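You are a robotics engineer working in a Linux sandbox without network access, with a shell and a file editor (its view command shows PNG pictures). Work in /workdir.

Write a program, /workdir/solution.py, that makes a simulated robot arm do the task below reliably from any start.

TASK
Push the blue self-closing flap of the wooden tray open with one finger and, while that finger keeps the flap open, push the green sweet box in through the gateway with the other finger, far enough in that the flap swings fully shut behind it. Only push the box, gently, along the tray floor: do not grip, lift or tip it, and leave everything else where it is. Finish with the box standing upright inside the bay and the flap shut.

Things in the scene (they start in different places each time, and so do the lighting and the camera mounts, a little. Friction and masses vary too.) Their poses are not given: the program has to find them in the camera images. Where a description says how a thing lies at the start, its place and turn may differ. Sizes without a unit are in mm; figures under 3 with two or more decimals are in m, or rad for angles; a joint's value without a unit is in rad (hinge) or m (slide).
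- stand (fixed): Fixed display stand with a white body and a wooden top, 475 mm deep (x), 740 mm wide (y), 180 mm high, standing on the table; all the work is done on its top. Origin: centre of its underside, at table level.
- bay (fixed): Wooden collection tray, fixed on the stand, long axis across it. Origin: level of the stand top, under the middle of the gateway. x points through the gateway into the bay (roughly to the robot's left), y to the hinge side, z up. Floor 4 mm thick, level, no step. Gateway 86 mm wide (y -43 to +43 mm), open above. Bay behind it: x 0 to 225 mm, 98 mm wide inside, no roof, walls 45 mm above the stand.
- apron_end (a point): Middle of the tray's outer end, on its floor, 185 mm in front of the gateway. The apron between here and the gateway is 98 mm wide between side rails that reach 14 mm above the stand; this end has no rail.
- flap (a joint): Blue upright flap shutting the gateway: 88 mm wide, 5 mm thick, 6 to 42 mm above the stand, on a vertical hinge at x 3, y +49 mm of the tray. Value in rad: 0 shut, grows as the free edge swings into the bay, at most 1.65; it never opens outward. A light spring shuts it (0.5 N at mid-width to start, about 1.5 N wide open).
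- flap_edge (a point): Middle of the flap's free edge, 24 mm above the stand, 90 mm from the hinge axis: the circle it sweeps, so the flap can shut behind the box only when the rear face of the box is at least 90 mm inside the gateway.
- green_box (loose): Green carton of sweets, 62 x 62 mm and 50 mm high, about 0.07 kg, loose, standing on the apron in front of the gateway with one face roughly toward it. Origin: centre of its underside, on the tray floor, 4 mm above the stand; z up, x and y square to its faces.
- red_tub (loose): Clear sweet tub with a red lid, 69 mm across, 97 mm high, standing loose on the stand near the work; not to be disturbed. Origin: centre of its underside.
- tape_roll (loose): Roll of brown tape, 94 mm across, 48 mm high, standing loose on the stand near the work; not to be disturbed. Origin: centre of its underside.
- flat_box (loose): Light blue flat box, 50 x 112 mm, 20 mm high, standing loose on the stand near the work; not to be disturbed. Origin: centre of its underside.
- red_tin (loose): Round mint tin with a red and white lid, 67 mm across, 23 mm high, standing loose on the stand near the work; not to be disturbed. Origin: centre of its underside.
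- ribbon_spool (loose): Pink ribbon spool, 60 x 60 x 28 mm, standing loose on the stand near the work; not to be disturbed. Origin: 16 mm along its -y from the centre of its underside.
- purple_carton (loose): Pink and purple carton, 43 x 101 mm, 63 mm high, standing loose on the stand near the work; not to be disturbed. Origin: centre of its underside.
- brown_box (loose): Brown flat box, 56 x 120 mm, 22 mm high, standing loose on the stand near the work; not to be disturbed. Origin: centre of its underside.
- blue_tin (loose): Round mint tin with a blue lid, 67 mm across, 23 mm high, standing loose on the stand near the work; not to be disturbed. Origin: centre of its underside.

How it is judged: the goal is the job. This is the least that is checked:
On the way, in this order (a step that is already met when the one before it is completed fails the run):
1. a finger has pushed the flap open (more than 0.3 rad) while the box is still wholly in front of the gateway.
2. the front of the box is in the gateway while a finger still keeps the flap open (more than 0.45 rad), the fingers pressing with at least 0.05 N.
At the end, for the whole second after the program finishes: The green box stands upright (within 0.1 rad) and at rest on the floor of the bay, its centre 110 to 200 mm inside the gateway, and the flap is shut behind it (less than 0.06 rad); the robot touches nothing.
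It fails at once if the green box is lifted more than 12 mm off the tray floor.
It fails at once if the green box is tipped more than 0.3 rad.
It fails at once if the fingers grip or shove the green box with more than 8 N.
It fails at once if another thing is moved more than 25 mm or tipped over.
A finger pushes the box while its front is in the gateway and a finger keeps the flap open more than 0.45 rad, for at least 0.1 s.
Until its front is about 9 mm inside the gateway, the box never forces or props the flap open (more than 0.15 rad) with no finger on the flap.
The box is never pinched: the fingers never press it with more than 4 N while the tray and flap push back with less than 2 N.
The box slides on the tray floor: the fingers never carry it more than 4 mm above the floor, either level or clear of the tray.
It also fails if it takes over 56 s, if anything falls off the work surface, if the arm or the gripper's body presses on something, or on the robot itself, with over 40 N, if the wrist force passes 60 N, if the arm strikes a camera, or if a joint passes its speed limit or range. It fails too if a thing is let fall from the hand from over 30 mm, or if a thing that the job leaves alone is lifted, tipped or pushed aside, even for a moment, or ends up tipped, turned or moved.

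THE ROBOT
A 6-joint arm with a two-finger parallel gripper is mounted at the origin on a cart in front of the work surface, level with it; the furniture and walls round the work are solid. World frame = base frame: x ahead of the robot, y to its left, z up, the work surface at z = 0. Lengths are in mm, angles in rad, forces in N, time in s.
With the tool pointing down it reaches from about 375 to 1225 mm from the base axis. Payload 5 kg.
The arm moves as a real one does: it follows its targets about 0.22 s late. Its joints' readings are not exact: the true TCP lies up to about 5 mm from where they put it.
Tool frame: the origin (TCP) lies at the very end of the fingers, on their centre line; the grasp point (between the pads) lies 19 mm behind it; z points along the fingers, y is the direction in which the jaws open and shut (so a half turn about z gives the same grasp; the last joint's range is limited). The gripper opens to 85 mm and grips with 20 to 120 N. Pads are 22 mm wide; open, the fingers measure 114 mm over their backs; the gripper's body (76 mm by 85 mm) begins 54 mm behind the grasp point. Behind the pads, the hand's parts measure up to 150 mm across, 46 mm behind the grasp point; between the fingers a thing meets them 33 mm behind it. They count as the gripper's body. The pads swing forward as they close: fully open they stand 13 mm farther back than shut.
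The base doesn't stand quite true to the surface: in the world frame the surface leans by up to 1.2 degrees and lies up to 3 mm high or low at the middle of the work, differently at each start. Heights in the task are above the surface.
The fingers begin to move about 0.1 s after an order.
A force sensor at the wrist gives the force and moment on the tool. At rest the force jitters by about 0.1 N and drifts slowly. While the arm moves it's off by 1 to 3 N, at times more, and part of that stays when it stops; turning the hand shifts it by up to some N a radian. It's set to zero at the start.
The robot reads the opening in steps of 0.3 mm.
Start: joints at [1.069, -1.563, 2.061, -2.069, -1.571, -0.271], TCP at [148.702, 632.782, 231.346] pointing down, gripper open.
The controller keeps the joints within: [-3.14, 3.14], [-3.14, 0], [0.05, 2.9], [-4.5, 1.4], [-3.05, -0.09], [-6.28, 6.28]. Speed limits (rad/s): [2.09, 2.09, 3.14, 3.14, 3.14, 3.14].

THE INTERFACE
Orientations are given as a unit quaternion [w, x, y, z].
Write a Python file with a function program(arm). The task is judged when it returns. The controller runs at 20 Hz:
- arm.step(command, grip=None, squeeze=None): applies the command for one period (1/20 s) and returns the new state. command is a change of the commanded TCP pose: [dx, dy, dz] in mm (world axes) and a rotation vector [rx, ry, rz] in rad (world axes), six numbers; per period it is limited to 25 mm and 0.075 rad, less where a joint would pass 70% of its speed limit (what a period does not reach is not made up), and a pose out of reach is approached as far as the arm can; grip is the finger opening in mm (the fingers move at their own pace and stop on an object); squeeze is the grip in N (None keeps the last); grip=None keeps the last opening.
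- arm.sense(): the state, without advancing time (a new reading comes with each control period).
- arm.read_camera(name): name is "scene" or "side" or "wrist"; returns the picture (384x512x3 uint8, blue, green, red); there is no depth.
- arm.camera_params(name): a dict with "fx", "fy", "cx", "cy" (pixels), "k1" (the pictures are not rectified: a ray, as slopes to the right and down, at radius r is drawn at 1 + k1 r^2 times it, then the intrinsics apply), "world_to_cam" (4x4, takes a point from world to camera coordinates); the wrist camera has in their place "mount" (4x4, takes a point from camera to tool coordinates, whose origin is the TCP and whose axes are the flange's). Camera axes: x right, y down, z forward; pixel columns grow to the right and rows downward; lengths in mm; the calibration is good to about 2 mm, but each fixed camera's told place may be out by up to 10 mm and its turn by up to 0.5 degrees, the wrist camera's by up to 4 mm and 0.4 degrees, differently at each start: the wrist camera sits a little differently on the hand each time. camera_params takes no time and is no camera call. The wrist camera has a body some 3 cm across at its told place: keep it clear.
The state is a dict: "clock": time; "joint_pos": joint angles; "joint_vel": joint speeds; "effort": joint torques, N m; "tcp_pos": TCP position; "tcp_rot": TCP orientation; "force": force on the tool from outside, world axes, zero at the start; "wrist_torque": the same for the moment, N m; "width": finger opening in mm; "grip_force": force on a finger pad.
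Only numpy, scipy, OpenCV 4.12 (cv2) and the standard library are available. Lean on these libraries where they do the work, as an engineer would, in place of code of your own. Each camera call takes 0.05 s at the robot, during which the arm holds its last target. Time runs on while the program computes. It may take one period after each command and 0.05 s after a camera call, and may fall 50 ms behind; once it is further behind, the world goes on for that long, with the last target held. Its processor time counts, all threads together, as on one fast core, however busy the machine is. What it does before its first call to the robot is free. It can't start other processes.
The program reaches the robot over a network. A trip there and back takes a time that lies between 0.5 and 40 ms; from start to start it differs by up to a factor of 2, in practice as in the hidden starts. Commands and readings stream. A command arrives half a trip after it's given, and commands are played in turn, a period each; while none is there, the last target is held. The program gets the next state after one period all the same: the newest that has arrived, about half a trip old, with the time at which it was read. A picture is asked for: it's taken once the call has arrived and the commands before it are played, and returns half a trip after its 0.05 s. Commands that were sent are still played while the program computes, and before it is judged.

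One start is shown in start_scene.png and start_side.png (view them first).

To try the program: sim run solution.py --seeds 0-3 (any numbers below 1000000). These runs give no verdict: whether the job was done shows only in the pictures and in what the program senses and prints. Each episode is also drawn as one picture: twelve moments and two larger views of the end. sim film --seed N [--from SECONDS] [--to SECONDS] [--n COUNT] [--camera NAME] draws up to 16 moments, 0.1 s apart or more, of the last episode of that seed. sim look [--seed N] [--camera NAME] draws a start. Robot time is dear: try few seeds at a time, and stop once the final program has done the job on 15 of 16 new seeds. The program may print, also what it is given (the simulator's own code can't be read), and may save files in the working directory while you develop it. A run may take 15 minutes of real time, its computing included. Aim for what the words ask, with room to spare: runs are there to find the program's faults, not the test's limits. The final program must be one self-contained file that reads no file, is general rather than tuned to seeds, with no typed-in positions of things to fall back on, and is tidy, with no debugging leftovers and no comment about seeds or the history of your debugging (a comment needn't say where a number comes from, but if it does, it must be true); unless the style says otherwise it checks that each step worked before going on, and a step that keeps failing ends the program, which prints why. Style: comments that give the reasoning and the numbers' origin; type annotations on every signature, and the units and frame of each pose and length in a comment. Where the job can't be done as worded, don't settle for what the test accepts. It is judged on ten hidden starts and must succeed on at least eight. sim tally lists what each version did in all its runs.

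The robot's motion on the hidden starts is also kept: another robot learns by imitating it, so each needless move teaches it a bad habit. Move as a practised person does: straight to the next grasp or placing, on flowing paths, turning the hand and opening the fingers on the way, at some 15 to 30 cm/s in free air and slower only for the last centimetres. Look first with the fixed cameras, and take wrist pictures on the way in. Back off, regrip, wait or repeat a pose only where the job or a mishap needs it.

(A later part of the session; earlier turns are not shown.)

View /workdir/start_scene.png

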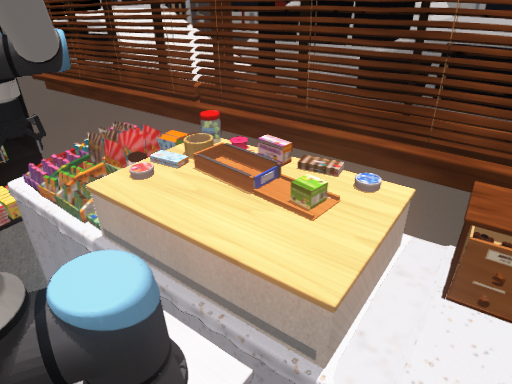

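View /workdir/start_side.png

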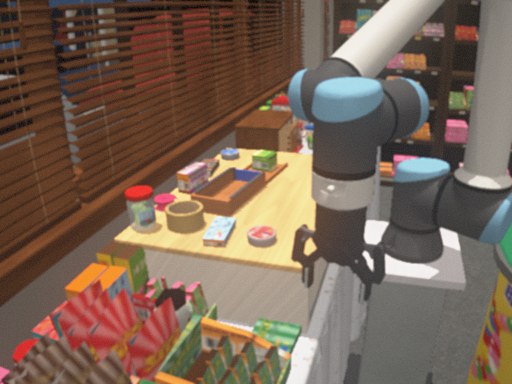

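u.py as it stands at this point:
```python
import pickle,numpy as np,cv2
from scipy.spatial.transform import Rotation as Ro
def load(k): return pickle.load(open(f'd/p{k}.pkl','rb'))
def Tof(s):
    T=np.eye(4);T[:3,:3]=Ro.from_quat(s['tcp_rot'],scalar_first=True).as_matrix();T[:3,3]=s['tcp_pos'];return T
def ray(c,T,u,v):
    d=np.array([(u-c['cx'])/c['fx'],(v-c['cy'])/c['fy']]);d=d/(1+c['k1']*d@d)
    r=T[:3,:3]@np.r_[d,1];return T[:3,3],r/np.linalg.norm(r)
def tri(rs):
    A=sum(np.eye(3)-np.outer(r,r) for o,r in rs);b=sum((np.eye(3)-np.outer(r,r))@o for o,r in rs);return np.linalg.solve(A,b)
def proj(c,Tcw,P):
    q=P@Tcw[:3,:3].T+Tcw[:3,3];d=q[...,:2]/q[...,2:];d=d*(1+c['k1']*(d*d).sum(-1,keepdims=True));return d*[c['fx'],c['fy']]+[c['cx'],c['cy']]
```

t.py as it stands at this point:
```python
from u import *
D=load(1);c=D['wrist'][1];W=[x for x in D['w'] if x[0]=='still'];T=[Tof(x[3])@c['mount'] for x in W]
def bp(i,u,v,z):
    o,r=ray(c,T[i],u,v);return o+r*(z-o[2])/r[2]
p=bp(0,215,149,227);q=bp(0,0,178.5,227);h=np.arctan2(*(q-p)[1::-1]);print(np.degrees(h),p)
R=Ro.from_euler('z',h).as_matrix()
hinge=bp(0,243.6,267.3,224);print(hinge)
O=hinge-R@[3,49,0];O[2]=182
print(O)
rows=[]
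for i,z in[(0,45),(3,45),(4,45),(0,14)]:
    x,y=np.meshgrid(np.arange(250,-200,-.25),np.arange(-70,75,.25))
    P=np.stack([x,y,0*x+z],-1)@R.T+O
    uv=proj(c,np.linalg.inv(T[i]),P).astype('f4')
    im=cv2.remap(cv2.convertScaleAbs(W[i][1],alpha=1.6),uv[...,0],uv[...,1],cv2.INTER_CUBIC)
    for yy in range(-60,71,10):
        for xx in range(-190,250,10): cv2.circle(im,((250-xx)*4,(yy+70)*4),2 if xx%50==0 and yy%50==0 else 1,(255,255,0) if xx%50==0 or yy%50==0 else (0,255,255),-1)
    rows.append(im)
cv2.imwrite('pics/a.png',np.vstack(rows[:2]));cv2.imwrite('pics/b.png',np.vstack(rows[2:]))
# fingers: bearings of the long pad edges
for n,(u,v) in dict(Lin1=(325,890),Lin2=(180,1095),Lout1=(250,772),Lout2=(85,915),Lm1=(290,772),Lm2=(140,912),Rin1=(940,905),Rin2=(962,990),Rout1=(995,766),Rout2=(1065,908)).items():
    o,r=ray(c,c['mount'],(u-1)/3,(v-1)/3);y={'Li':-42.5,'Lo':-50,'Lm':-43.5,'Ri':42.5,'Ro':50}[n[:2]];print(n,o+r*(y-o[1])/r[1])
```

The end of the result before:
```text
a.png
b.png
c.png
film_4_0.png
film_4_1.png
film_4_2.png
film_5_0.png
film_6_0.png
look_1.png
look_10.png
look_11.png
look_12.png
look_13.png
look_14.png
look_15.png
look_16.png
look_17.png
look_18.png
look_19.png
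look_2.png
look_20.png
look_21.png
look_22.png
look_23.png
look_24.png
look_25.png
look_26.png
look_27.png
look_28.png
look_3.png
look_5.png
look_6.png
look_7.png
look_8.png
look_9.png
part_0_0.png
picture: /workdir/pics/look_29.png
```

```bash
cd /workdir; python3 -c "
import cv2,numpy as np
I=[cv2.resize(cv2.imread(f'/workdir/pics/look_{i}.png')[110:250,160:410],None,fx=2,fy=2) for i in range(5,29)]
cv2.imwrite('/workdir/pics/c.png',np.vstack([np.hstack(I[k:k+4]) for k in range(0,24,4)]))"
```

View /workdir/pics/c.png

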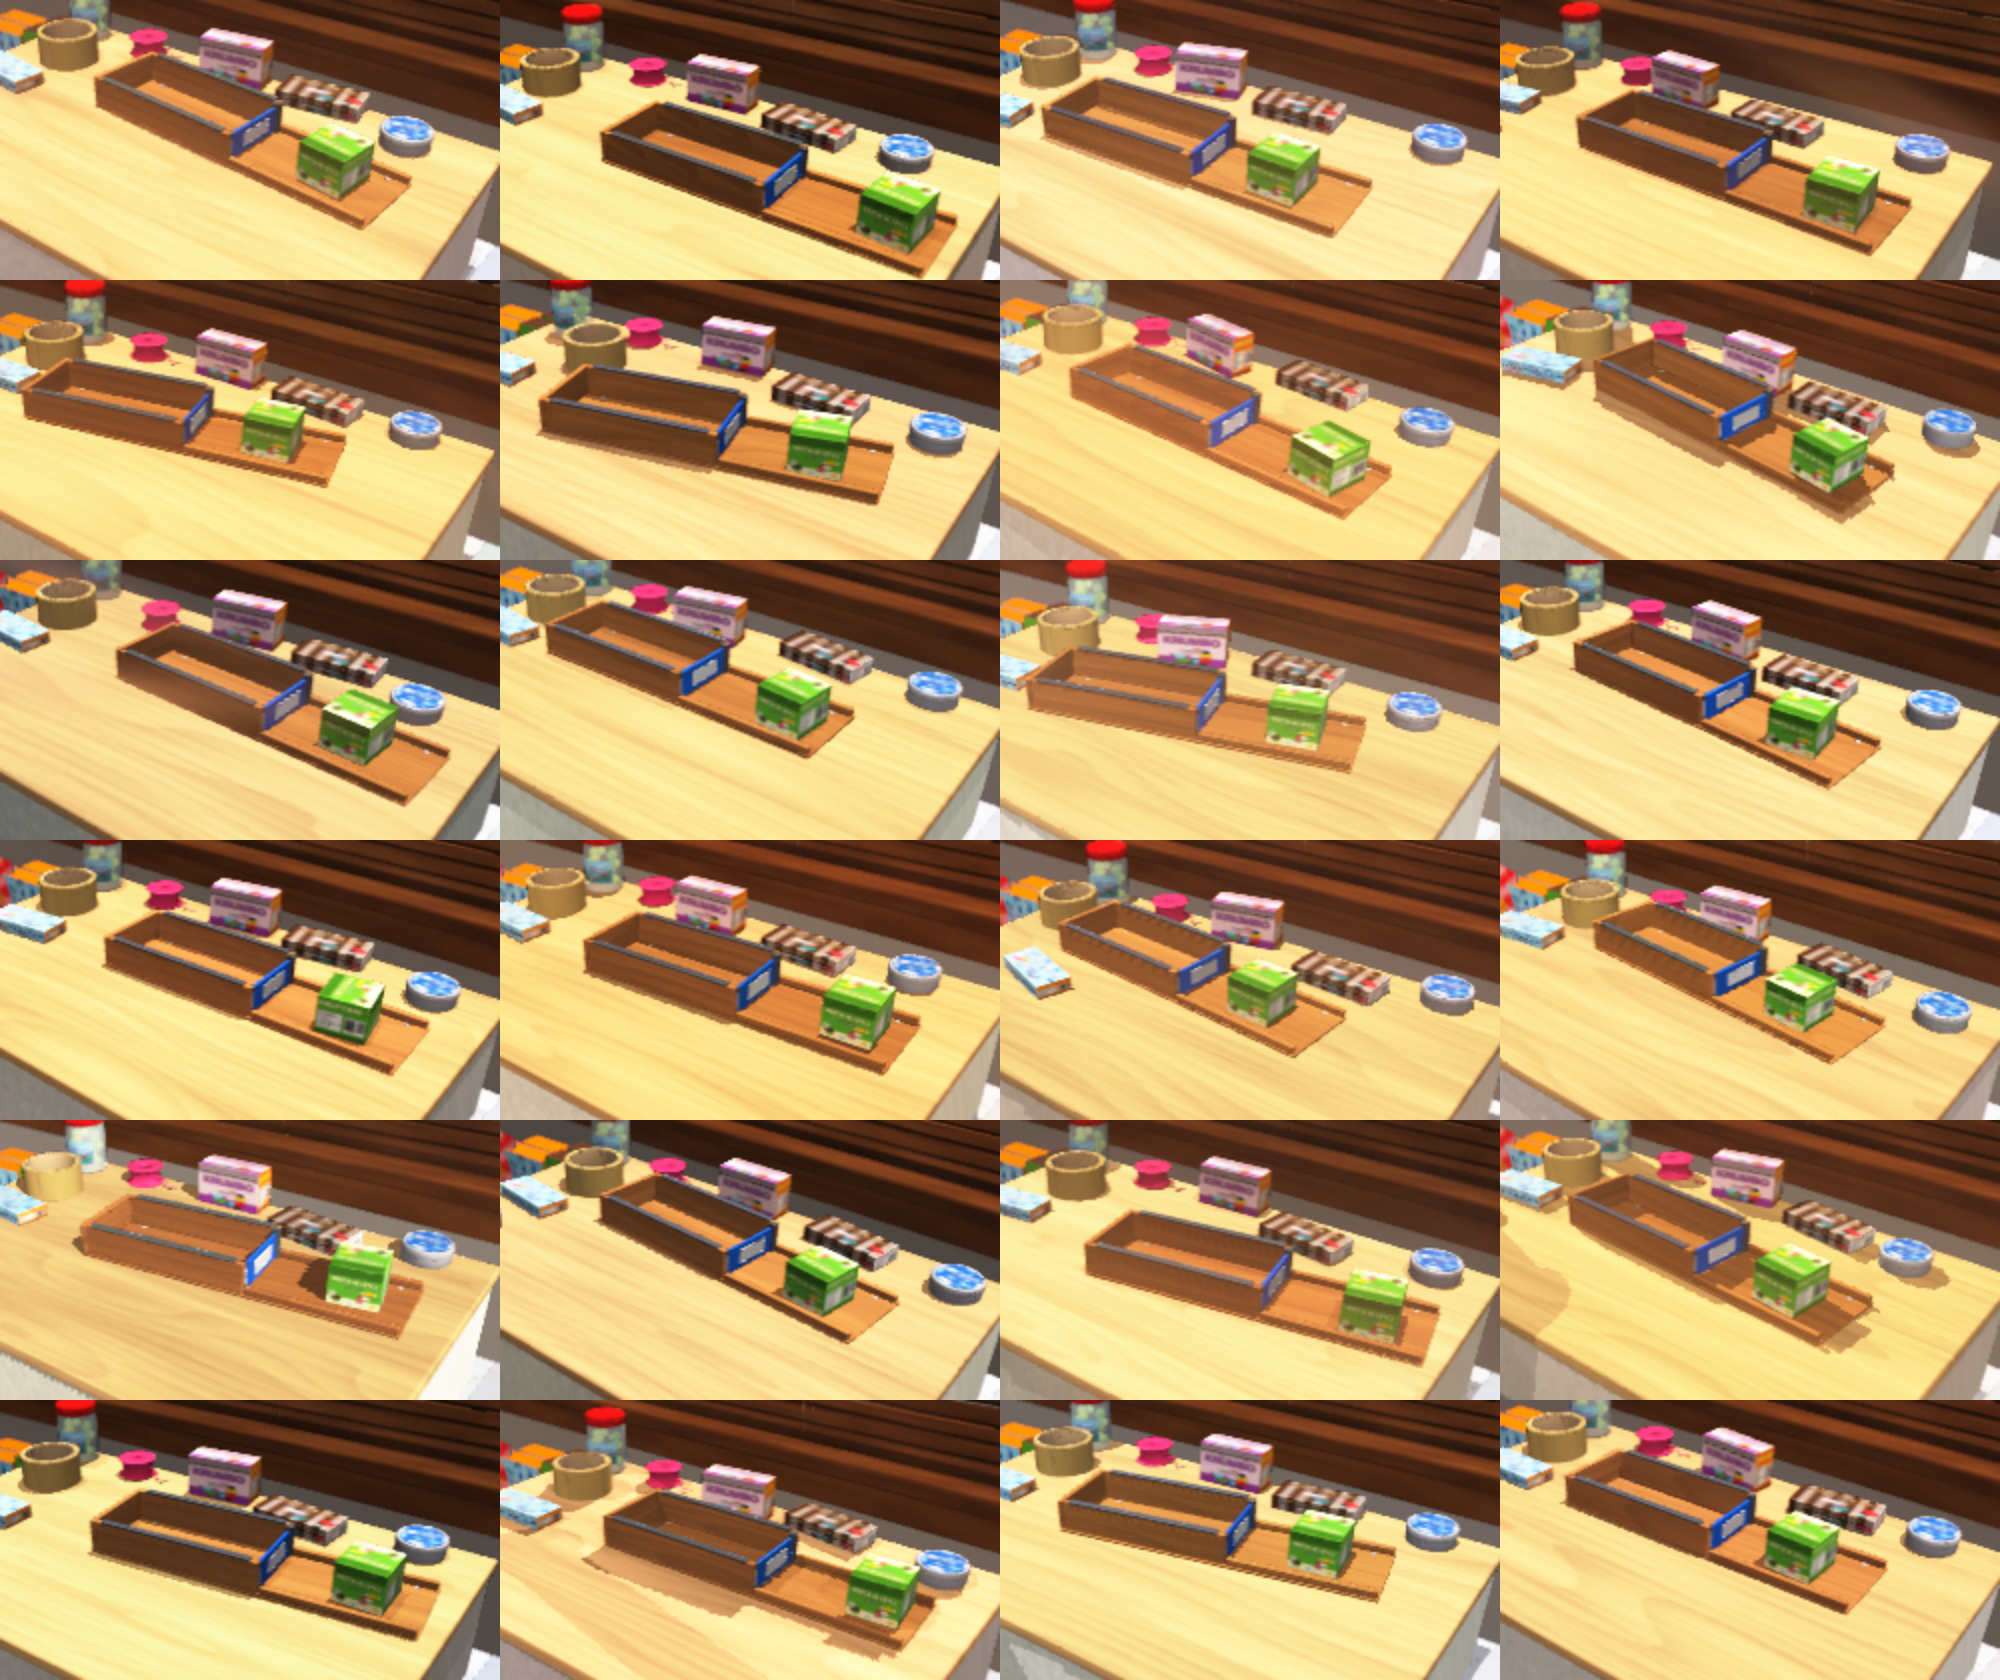

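```bash
cd /workdir; cat > vis.py <<'E'
from __future__ import annotations

from dataclasses import dataclass
from typing import Any, Callable

import cv2
import numpy as np
from scipy.spatial.transform import Rotation

Array = np.ndarray
Block = tuple[tuple[float, float, float], tuple[float, float, float]]  # low and high corner, mm

# ---- Shapes (mm). From the task text unless marked "measured" (read off wrist pictures). ----
STAND_TOP = 180.0  # world z
FLOOR = 4.0  # tray z
HALF_BOX = 31.0
HALF_GATE = 43.0
HINGE = (3.0, 49.0)  # tray x, y
BOX: Block = ((-31, -31, 0), (31, 31, 50))  # box frame
FLAP: Block = ((-2.5, -86, 6), (2.5, -6, 42))  # hinge frame, without the ends hidden by the posts
# Tray frame, measured: the outer hulls, and the grey strips on top of the bay's side walls.
APRON: Block = ((-185, -55, 0), (-4, 55, 14))
APRON_FLOOR: Block = ((-185, -47, 0), (100, 47, 4))
BAY: Block = ((0, -55, 0), (231, 57, 45))
STRIPS: tuple[Block, ...] = (((10, -55, 45), (215, -46, 46)), ((10, 50, 45), (215, 59, 46)))
# Tool frame, hand fully open. The pads' thickness and length are measured.
HALF_JAW = 42.5
PAD_THICKNESS = 7.5
HALF_PAD = 11.0
TIP_SETBACK = 13.0
PADS: tuple[Block, ...] = (((-11, -50, -48), (11, -42.5, -13)), ((-11, 42.5, -48), (11, 50, -13)))
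# Tool frame, measured and generous: what the hand hides from the wrist camera.
HAND: tuple[Block, ...] = (((-14, -60, -50), (14, -40, -10)), ((-14, 40, -50), (14, 60, -10)),
                           ((-20, -80, -90), (20, -38, -46)), ((-20, 28, -90), (20, 85, -46)),
                           ((-30, -60, -100), (-2, 60, -62)))


class Failure(Exception):
    """A step did not work; the message says why."""


# ---------------------------------------- Geometry ----------------------------------------

def pose(x: float, y: float, z: float, yaw: float = 0.0, roll: float = 0.0, pitch: float = 0.0) -> Array:
    """4x4 pose in its parent frame: place in mm, yaw about z, then a small lean, in rad."""
    c, s = np.cos(yaw), np.sin(yaw)
    out = np.array([[c, -s, 0, x], [s, c, 0, y], [0, 0, 1, z], [0, 0, 0, 1.0]])
    if roll or pitch:
        out[:3, :3] = out[:3, :3] @ cv2.Rodrigues(np.array([roll, pitch, 0.0]))[0]
    return out


def apply(frame: Array, points: Array) -> Array:
    """Points (mm) taken from a frame to its parent."""
    return points @ frame[:3, :3].T + frame[:3, 3]


def hidden(points: Array, eye: Array, blocks: tuple[Block, ...]) -> Array:
    """Which points a block hides from the eye (slab test); all in the blocks' frame, mm."""
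    sight = points - eye + 1e-9
    out = np.zeros(len(points), bool)
    for low, high in blocks:
        a, b = (low - eye) / sight, (high - eye) / sight
        enter, leave = np.minimum(a, b).max(1), np.maximum(a, b).min(1)
        out |= (enter < leave) & (enter < 0.99) & (leave > 0)
    return out


def outline(block: Block, eye: Array, axes: str, spacing: float, redder_inside: bool = False) -> Array:
    """Samples of a block's silhouette edges along the given axes, as seen from the eye.

    Returns N x 3 x 3 in the block's frame, mm: each sample, a point just along its edge,
    and a point just to the edge's redder side.
    """
    corner = np.array(block, float)
    facing = np.array([eye < corner[0], eye > corner[1]])
    rows = [np.zeros((0, 3, 3))]
    for k in map("xyz".index, axes):
        i, j = (k + 1) % 3, (k + 2) % 3
        for a, b in ((0, 0), (0, 1), (1, 0), (1, 1)):
            if facing[a, i] == facing[b, j]:
                continue
            along = np.arange(corner[0, k] + 2, corner[1, k] - 1.9, spacing)
            p = np.zeros((len(along), 3))
            p[:, k], p[:, i], p[:, j] = along, corner[a, i], corner[b, j]
            outward = (p - corner.mean(0)) * 0.01
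            outward[:, k] = 0
            rows.append(np.stack([p, p + np.eye(3)[k], p - outward if redder_inside else p + outward], 1))
    return np.concatenate(rows)


# ----------------------------------------- Vision -----------------------------------------

@dataclass
class View:
    """One picture, with the lens it was taken through and the camera's pose (world frame, mm)."""
    image: Array
    lens: dict[str, Any]
    camera: Array
    tool: Array | None = None  # the tool's pose in the world, for wrist pictures

    def __post_init__(self) -> None:
        # log(red / green) is the same in light and shade, so the arm's hard shadows vanish.
        # It ranks the tray above the stand, and the stand above grey, blue and green things.
        smooth = cv2.GaussianBlur(self.image.astype(np.float32), (0, 0), 0.8) + 4
        self.redness = cv2.log(smooth[..., 2] / smooth[..., 1])
        self.from_world = np.linalg.inv(self.camera)

    def eye(self, frame: Array) -> Array:
        """The camera's place (mm) in a frame whose world pose is given."""
        return (self.camera[:3, 3] - frame[:3, 3]) @ frame[:3, :3]

    def project(self, points: Array) -> Array:
        """Pixels of world points (mm)."""
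        p, lens = apply(self.from_world, points), self.lens
        slope = p[..., :2] / np.maximum(p[..., 2:], 1.0)
        slope *= 1 + lens["k1"] * (slope ** 2).sum(-1, keepdims=True)
        return slope * (lens["fx"], lens["fy"]) + (lens["cx"], lens["cy"])

    def on_level(self, pixel: Array, z: float) -> Array:
        """World point (mm) where a pixel's ray meets the level z."""
        lens = self.lens
        matrix = np.array([[lens["fx"], 0, lens["cx"]], [0, lens["fy"], lens["cy"]], [0, 0, 1]])
        slope = cv2.undistortPoints(pixel.reshape(1, 1, 2), matrix, np.array([lens["k1"], 0, 0, 0]))
        ray = self.camera[:3, :3] @ np.append(slope, 1.0)
        return self.camera[:3, 3] + ray * (z - self.camera[2, 3]) / ray[2]

    def visible(self, points: Array) -> Array:
        """Which world points (mm) are in the picture and not behind the hand."""
        pixels = self.project(points)
        out = ((pixels > 6) & (pixels < np.array(self.image.shape[1::-1]) - 7)).all(1)
        if self.tool is not None:
            out &= ~hidden(apply(np.linalg.inv(self.tool), points), self.eye(self.tool), HAND)
        return out

    def normals(self, edges: Array) -> Array:
        """Unit picture directions across world edge samples, toward the redder side."""
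        at, along, side = self.project(edges).transpose(1, 0, 2)
        across = (along - at)[:, ::-1] * (1, -1)
        across *= np.sign((across * (side - at)).sum(1, keepdims=True))
        return across / (np.linalg.norm(across, axis=1, keepdims=True) + 1e-9)


def rise(field: Array, pixels: Array, normals: Array, half: float) -> Array:
    """How much a field rises from `half` pixels before each pixel to as far beyond it (N x M)."""
    ahead, behind = (cv2.remap(field, (pixels + d * normals[:, None]).astype(np.float32), None,
                               cv2.INTER_LINEAR, borderMode=cv2.BORDER_REPLICATE) for d in (half, -half))
    return ahead - behind


def best_shift(view: View, edges: Array, reach: int, stride: int) -> tuple[float, Array]:
    """Score (-1 to 1) and pixel shift that best lay world edge samples on the picture's edges."""
    if len(edges) == 0:
        return -1.0, np.zeros(2)
    steps = np.arange(-reach, reach + 1, stride)
    shifts = np.stack(np.meshgrid(steps, steps), -1).reshape(-1, 2)
    pixels = view.project(edges[:, 0])[:, None] + shifts
    # Capped, so that a few loud edges on printed packs cannot outvote the tray's quiet ones.
    score = np.clip(rise(view.redness, pixels, view.normals(edges), max(stride, 1.5)) / 0.2, -1, 1).mean(0)
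    return float(score.max()), shifts[score.argmax()]


def fit_edges(field: Array, least_rise: float, pixels_of: Callable[[Array], Array], normals: Array,
              start: Array, mean: Array, cov: Array, reaches: tuple[int, ...]) -> tuple[Array, Array, Array]:
    """Iterated Kalman update of parameters, from the picture edges near their predicted pixels.

    Returns the parameters, their covariance, and which samples ended up on an edge.
    """
    value, prior = start.copy(), np.linalg.inv(cov)
    at = pixels_of(value)
    jac = np.stack([((pixels_of(value + d) - at) * normals).sum(1) / 1e-3
                    for d in np.eye(len(value)) * 1e-3], 1)
    for reach in reaches:
        offsets = np.arange(-reach, reach + 0.1, 0.5)
        profile = rise(field, pixels_of(value)[:, None] + offsets[:, None] * normals[:, None], normals, 1.0)
        peak = profile.max(1)
        crest = np.maximum(profile - 0.7 * peak[:, None], 0) + 1e-9
        crest *= np.abs(offsets - offsets[profile.argmax(1)][:, None]) < 2
        error = crest @ offsets / crest.sum(1)
        found = peak > least_rise
        step = np.zeros(len(value))
        for _ in range(3):
            # Cauchy weights; 1.5 pixels a sample, as neighbouring samples share their errors.
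            weight = found / (1 + ((error - jac @ step) / (reach / 3)) ** 2) / 1.5 ** 2
            info = jac.T @ (jac * weight[:, None]) + prior
            step = np.linalg.solve(info, jac.T @ (weight * error) + prior @ (mean - value))
        value += step
    return value, np.linalg.inv(info), found & (np.abs(error - jac @ step) < 1.5)


def box_pose(box: Array) -> Array:
    """The box's pose in the tray frame from its x, y (mm) and yaw (rad) there."""
    return pose(box[0], box[1], FLOOR, box[2])


def flap_edges(view: View, tray: Array, angle: float) -> Array:
    """The flap's long silhouette edges (tray frame, mm) when it is open by angle (rad)."""
    hinge = pose(*HINGE, 0, angle)
    return apply(hinge, outline(FLAP, view.eye(tray @ hinge), "y", 3))


def tray_edges(view: View, tray: Array, flap_shut: bool) -> Array:
    """The tray's edge samples (tray frame, mm) that show in the view, the box aside."""
    eye = view.eye(tray)
    bay = outline(BAY, eye, "xy", 7, True)
    # The bay's gateway end meets the apron's own wood, and its long top edges are the strips'.
    bay = bay[(bay[:, 0, 0] > 1) & ((bay[:, 0, 2] < 1) | (bay[:, 0, 0] > BAY[1][0] - 1))]
    end = outline(APRON_FLOOR, eye, "y", 4, True)
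    parts = [bay, end[end[:, 0, 0] < 0], outline(APRON, eye, "x", 7, True)]
    parts += [outline(strip, eye, "x", 8) for strip in STRIPS]
    parts += [outline(strip, eye, "y", 1.5) for strip in STRIPS]
    if flap_shut:
        parts.append(flap_edges(view, tray, 0.0))
    edges = np.concatenate(parts)
    return edges[view.visible(apply(tray, edges[:, 0]))]


def box_edges(view: View, tray: Array, box: Array) -> Array:
    """The box's silhouette samples (box frame, mm) that the hand and the walls leave in view."""
    edges = outline(BOX, view.eye(tray @ box_pose(box)), "xyz", 3)
    in_tray = apply(box_pose(box), edges[:, 0])
    walls = tuple(((0, low[1], 0), high) for low, high in STRIPS)
    return edges[view.visible(apply(tray, in_tray)) & ~hidden(in_tray, view.eye(tray), walls)]


def blobs(view: View, hues: tuple[int, int], z: float) -> list[Array]:
    """World points (mm), on level z, of the patches of an OpenCV hue range, largest first."""
    mask = cv2.inRange(cv2.cvtColor(view.image, cv2.COLOR_BGR2HSV), (hues[0], 70, 40), (hues[1], 255, 255))
    mask = cv2.morphologyEx(mask, cv2.MORPH_CLOSE, np.ones((3, 3), np.uint8))
    _, _, stats, centres = cv2.connectedComponentsWithStats(mask)
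    area = stats[1:, cv2.CC_STAT_AREA]
    return [view.on_level(centres[1 + i], z) for i in np.argsort(-area) if area[i] >= 15]


class Scene:
    """The running estimate of where the tray and the box are.

    state: the tray's x, y, z (mm), yaw, roll, pitch (rad) in the world as the arm's readings
    have it, then the box's x, y (mm) and yaw (rad) in the tray frame.
    """

    def __init__(self, view: View) -> None:
        """Find both in a fixed camera's view: a green patch with a blue flap and a tray by it."""
        greens = [p for p in blobs(view, (33, 75), STAND_TOP + FLOOR + 25) if 375 < np.hypot(*p[:2]) < 1225]
        blues = blobs(view, (104, 130), STAND_TOP + 24)
        best, self.state = 0.2, np.zeros(0)
        for green in greens[:4]:
            for blue in blues:
                to_flap = (blue - green)[:2]
                # The box is on the apron, and the tray leads roughly to the robot's left.
                if not (np.hypot(*to_flap) < 190 and to_flap[1] > max(40, abs(to_flap[0]))):
                    continue
                for yaw in np.arctan2(to_flap[1], to_flap[0]) + np.arange(-0.3, 0.31, 0.05):
                    tray = pose(*blue[:2], STAND_TOP, yaw)
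                    score, shift = best_shift(view, apply(tray, tray_edges(view, tray, True)), 6, 2)
                    if score > best:
                        origin = view.on_level(view.project(tray[:3, 3]) + shift, STAND_TOP)
                        box = apply(np.linalg.inv(pose(*origin, yaw)), green)
                        best, self.state = score, np.array([*origin, yaw, 0, 0, box[0], box[1], 0])
            if len(self.state):
                break
        else:
            raise Failure("the fixed camera shows no green box in front of a blue flap")
        self.score = best
        self.cov = np.diag([10, 10, 1, 0.05, 0.003, 0.003, 10, 10, 0.15]) ** 2
        self.refine(view, self.state, True, (4, 3, 2))
        # What is left is this camera's own error (10 mm, 0.5 degrees) and the surface's lean.
        self.cov = np.diag([15, 15, 5, 0.04, 0.012, 0.012, 6, 6, 0.1]) ** 2

    @property
    def tray(self) -> Array:
        """The tray's pose in the world."""
        return pose(*self.state[:6])

    @property
    def box(self) -> Array:
        """The box's x, y (mm) and yaw (rad) in the tray frame."""
        return self.state[6:]

    def refine(self, view: View, start: Array, flap_shut: bool, reaches: tuple[int, ...]) -> bool:
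        """Fit tray and box to the view from a first guess; keep the result if both were seen."""
        tray = pose(*start[:6])
        of_tray, of_box = tray_edges(view, tray, flap_shut), box_edges(view, tray, start[6:])
        box_frame = box_pose(start[6:])
        margin: Block = (tuple(np.subtract(BOX[0], 4)), tuple(np.add(BOX[1], 4)))
        of_tray = of_tray[~hidden(apply(np.linalg.inv(box_frame), of_tray[:, 0]),
                                  view.eye(tray @ box_frame), (margin,))]
        if min(len(of_tray), len(of_box)) < 15:
            return False

        def in_world(state: Array, columns: int | slice) -> Array:
            """The samples of tray and box in the world (mm) for a trial state."""
            both = np.concatenate([of_tray[:, columns], apply(box_pose(state[6:]), of_box[:, columns])])
            return apply(pose(*state[:6]), both)

        state, cov, on_edge = fit_edges(view.redness, 0.03, lambda s: view.project(in_world(s, 0)),
                                        view.normals(in_world(start, slice(None))),
                                        start, self.state, self.cov, reaches)
        self.dbg = (view.project(in_world(state, 0)), on_edge, on_edge[:len(of_tray)].mean(), on_edge[len(of_tray):].mean())
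        if min(on_edge[:len(of_tray)].mean(), on_edge[len(of_tray):].mean()) < 0.5:
            return False
        self.state, self.cov = state, cov
        return True

    def update(self, view: View, flap_shut: bool) -> bool:
        """Take in a wrist picture; False if the tray or the box could not be made out in it."""
        # The arm's reading error changes along the way, and the picture's time is not exact.
        self.cov += np.diag([1.5, 1.5, 0.7, 0.002, 0.001, 0.001, 0.3, 0.3, 0.003]) ** 2
        start = self.state.copy()
        if self.cov[0, 0] > 5 ** 2:  # too unsure for a local fit: search first
            _, shift = best_shift(view, apply(self.tray, tray_edges(view, self.tray, flap_shut)), 39, 3)
            start[:3] = view.on_level(view.project(start[:3]) + shift, start[2])
        if self.cov[6, 6] > 3 ** 2:
            tray = pose(*start[:6])
            frame = tray @ box_pose(self.box)
            _, shift = best_shift(view, apply(frame, box_edges(view, tray, self.box)), 24, 3)
            place = view.on_level(view.project(frame[:3, 3]) + shift, frame[2, 3])
            start[6:8] = apply(np.linalg.inv(tray), place)[:2]
        return self.refine(view, start, flap_shut, (9, 6, 4, 3))

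    def flap_angle(self, view: View) -> float | None:
        """How far the flap is open (rad), or None if it does not show."""
        tray, best, answer = self.tray, 0.4, None
        for angle in np.arange(0, 1.65, 0.02):
            edges = apply(tray, flap_edges(view, tray, angle))
            edges = edges[view.visible(edges[:, 0])]
            if len(edges) >= 10:
                score = rise(view.redness, view.project(edges[:, :1]), view.normals(edges), 2).clip(-1, 1).mean()
                if score > best:
                    best, answer = score, float(angle)
        return answer


def calibrate_mount(image: Array, lens: dict[str, Any]) -> Array | None:
    """The wrist camera's pose in the tool frame (mm), corrected from where it sees the open pads.

    The told place may be 4 mm out, much of the play the box has in the gateway.
    """
    view = View(image, lens, lens["mount"])
    edges = np.concatenate([outline(pad, view.eye(np.eye(4)), "xyz", 1) for pad in PADS])
    # Leave out the rounded corners and whatever has the finger's linkage behind it.
    x, z = edges[:, 0, 0], edges[:, 0, 2]
    edges = edges[((x < -10) & (z > -36) & (z < -16)) | ((z > -14) & (np.abs(x) < 8))
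                  | ((x > 10) & (z > -21) & (z < -14))]
    # Red minus blue parts the black and grey pads from wood. Being linear, it does not pull
    # the edge toward the darker side as a ratio would.
    field = cv2.GaussianBlur(image[..., 2].astype(np.float32) - image[..., 0], (0, 0), 0.8)
    shift, _, on_edge = fit_edges(field, 6.0, lambda d: view.project(edges[:, 0] - d), view.normals(edges),
                                  np.zeros(3), np.zeros(3), np.eye(3) * 3.0 ** 2, (18, 12, 6, 3))
    calibrate_mount.dbg = (view.project(edges[:, 0] - shift), on_edge, shift)
    return pose(*shift) @ lens["mount"] if on_edge.mean() > 0.6 else None
E
cat > t.py <<'E'
from u import *
import vis,time
np.set_printoptions(precision=3,suppress=True,linewidth=170)
def draw(im,uv,ok,k=2):
    o=cv2.resize(cv2.convertScaleAbs(im,alpha=1.3),None,fx=k,fy=k,interpolation=cv2.INTER_CUBIC)
    for p,g in zip(uv,ok): cv2.circle(o,tuple(np.round(((p+.5)*k-.5)*8).astype(int).tolist()),10,(0,255,255) if g else (255,0,255),-1,cv2.LINE_AA,3)
    return o
if __name__=='__main__':
  D=load(1);c=D['wrist'][1];im,cs=D['scene']
  t=time.time();S=vis.Scene(vis.View(im,cs,np.linalg.inv(cs['world_to_cam'])));print(time.time()-t,S.state,S.score,S.dbg[2:])
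  out=[draw(im,*S.dbg[:2])]
  W=[x for x in D['w'] if x[0]=='still']
  for w in D['w']:
    M=vis.calibrate_mount(w[1],c);d=vis.calibrate_mount.dbg;print(d[2],d[1].mean())
  M=vis.calibrate_mount(W[0][1],c);d=vis.calibrate_mount.dbg
  for w in W:
    t=time.time();v=vis.View(w[1],c,Tof(w[3])@M,Tof(w[3]));ok=S.update(v,True);t=time.time()-t;t1=time.time();f=S.flap_angle(v);print(round(t,3),ok,S.state,S.dbg[2:],f,time.time()-t1)
    out.append(draw(w[1],np.r_[S.dbg[0],d[0]],np.r_[S.dbg[1],d[1]]))
  cv2.imwrite('pics/a.png',np.vstack([np.hstack(out[k:k+2]) for k in (0,2,4)]))
E
python3 t.py
```

View /workdir/pics/a.png

```text
0.030384302139282227 [ 509.012  -42.076  180.656    1.421   -0.      -0.003 -128.244   -1.212    0.194] 0.7282585501670837 (np.float64(0.9110320284697508), np.float64(0.9553571428571429))
[ 2.596 -1.906  2.033] 0.7125
[ 2.818 -1.779  1.803] 0.6875
[ 2.583 -1.906  1.84 ] 0.8
[ 2.591 -1.899  1.831] 0.8125
[ 2.627 -1.895  1.861] 0.825
[ 2.778 -1.888  1.883] 0.7375
[ 2.602 -1.884  1.923] 0.825
[ 2.725 -1.862  1.877] 0.825
[ 2.689 -1.873  1.894] 0.825
[ 5.927 -2.974 -4.887] 0.625
[ 2.709 -1.847  1.878] 0.825
[ 2.667 -1.837  1.948] 0.825
0.019 True [ 500.866  -37.341  176.956    1.447    0.026   -0.023 -126.917    3.862    0.192] (np.float64(0.8309178743961353), np.float64(0.9017857142857143)) 0.0 0.024987459182739258
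0.006 True [ 502.111  -36.75   177.78     1.449    0.027   -0.021 -126.568    3.815    0.192] (np.float64(0.6021505376344086), np.float64(0.9017857142857143)) 0.0 0.020923852920532227
0.007 True [ 502.183  -36.873  178.967    1.45     0.028   -0.025 -126.648    3.78     0.191] (np.float64(0.7333333333333333), np.float64(0.875)) 0.02 0.01735711097717285
0.006 True [ 500.883  -38.169  179.109    1.449    0.033   -0.024 -126.577    4.308    0.191] (np.float64(0.9302325581395349), np.float64(0.9743589743589743)) 0.0 0.0228726863861084
0.004 False [ 500.883  -38.169  179.109    1.449    0.033   -0.024 -126.577    4.308    0.191] (np.float64(0.9302325581395349), np.float64(0.9743589743589743)) 0.0 0.018349647521972656
```

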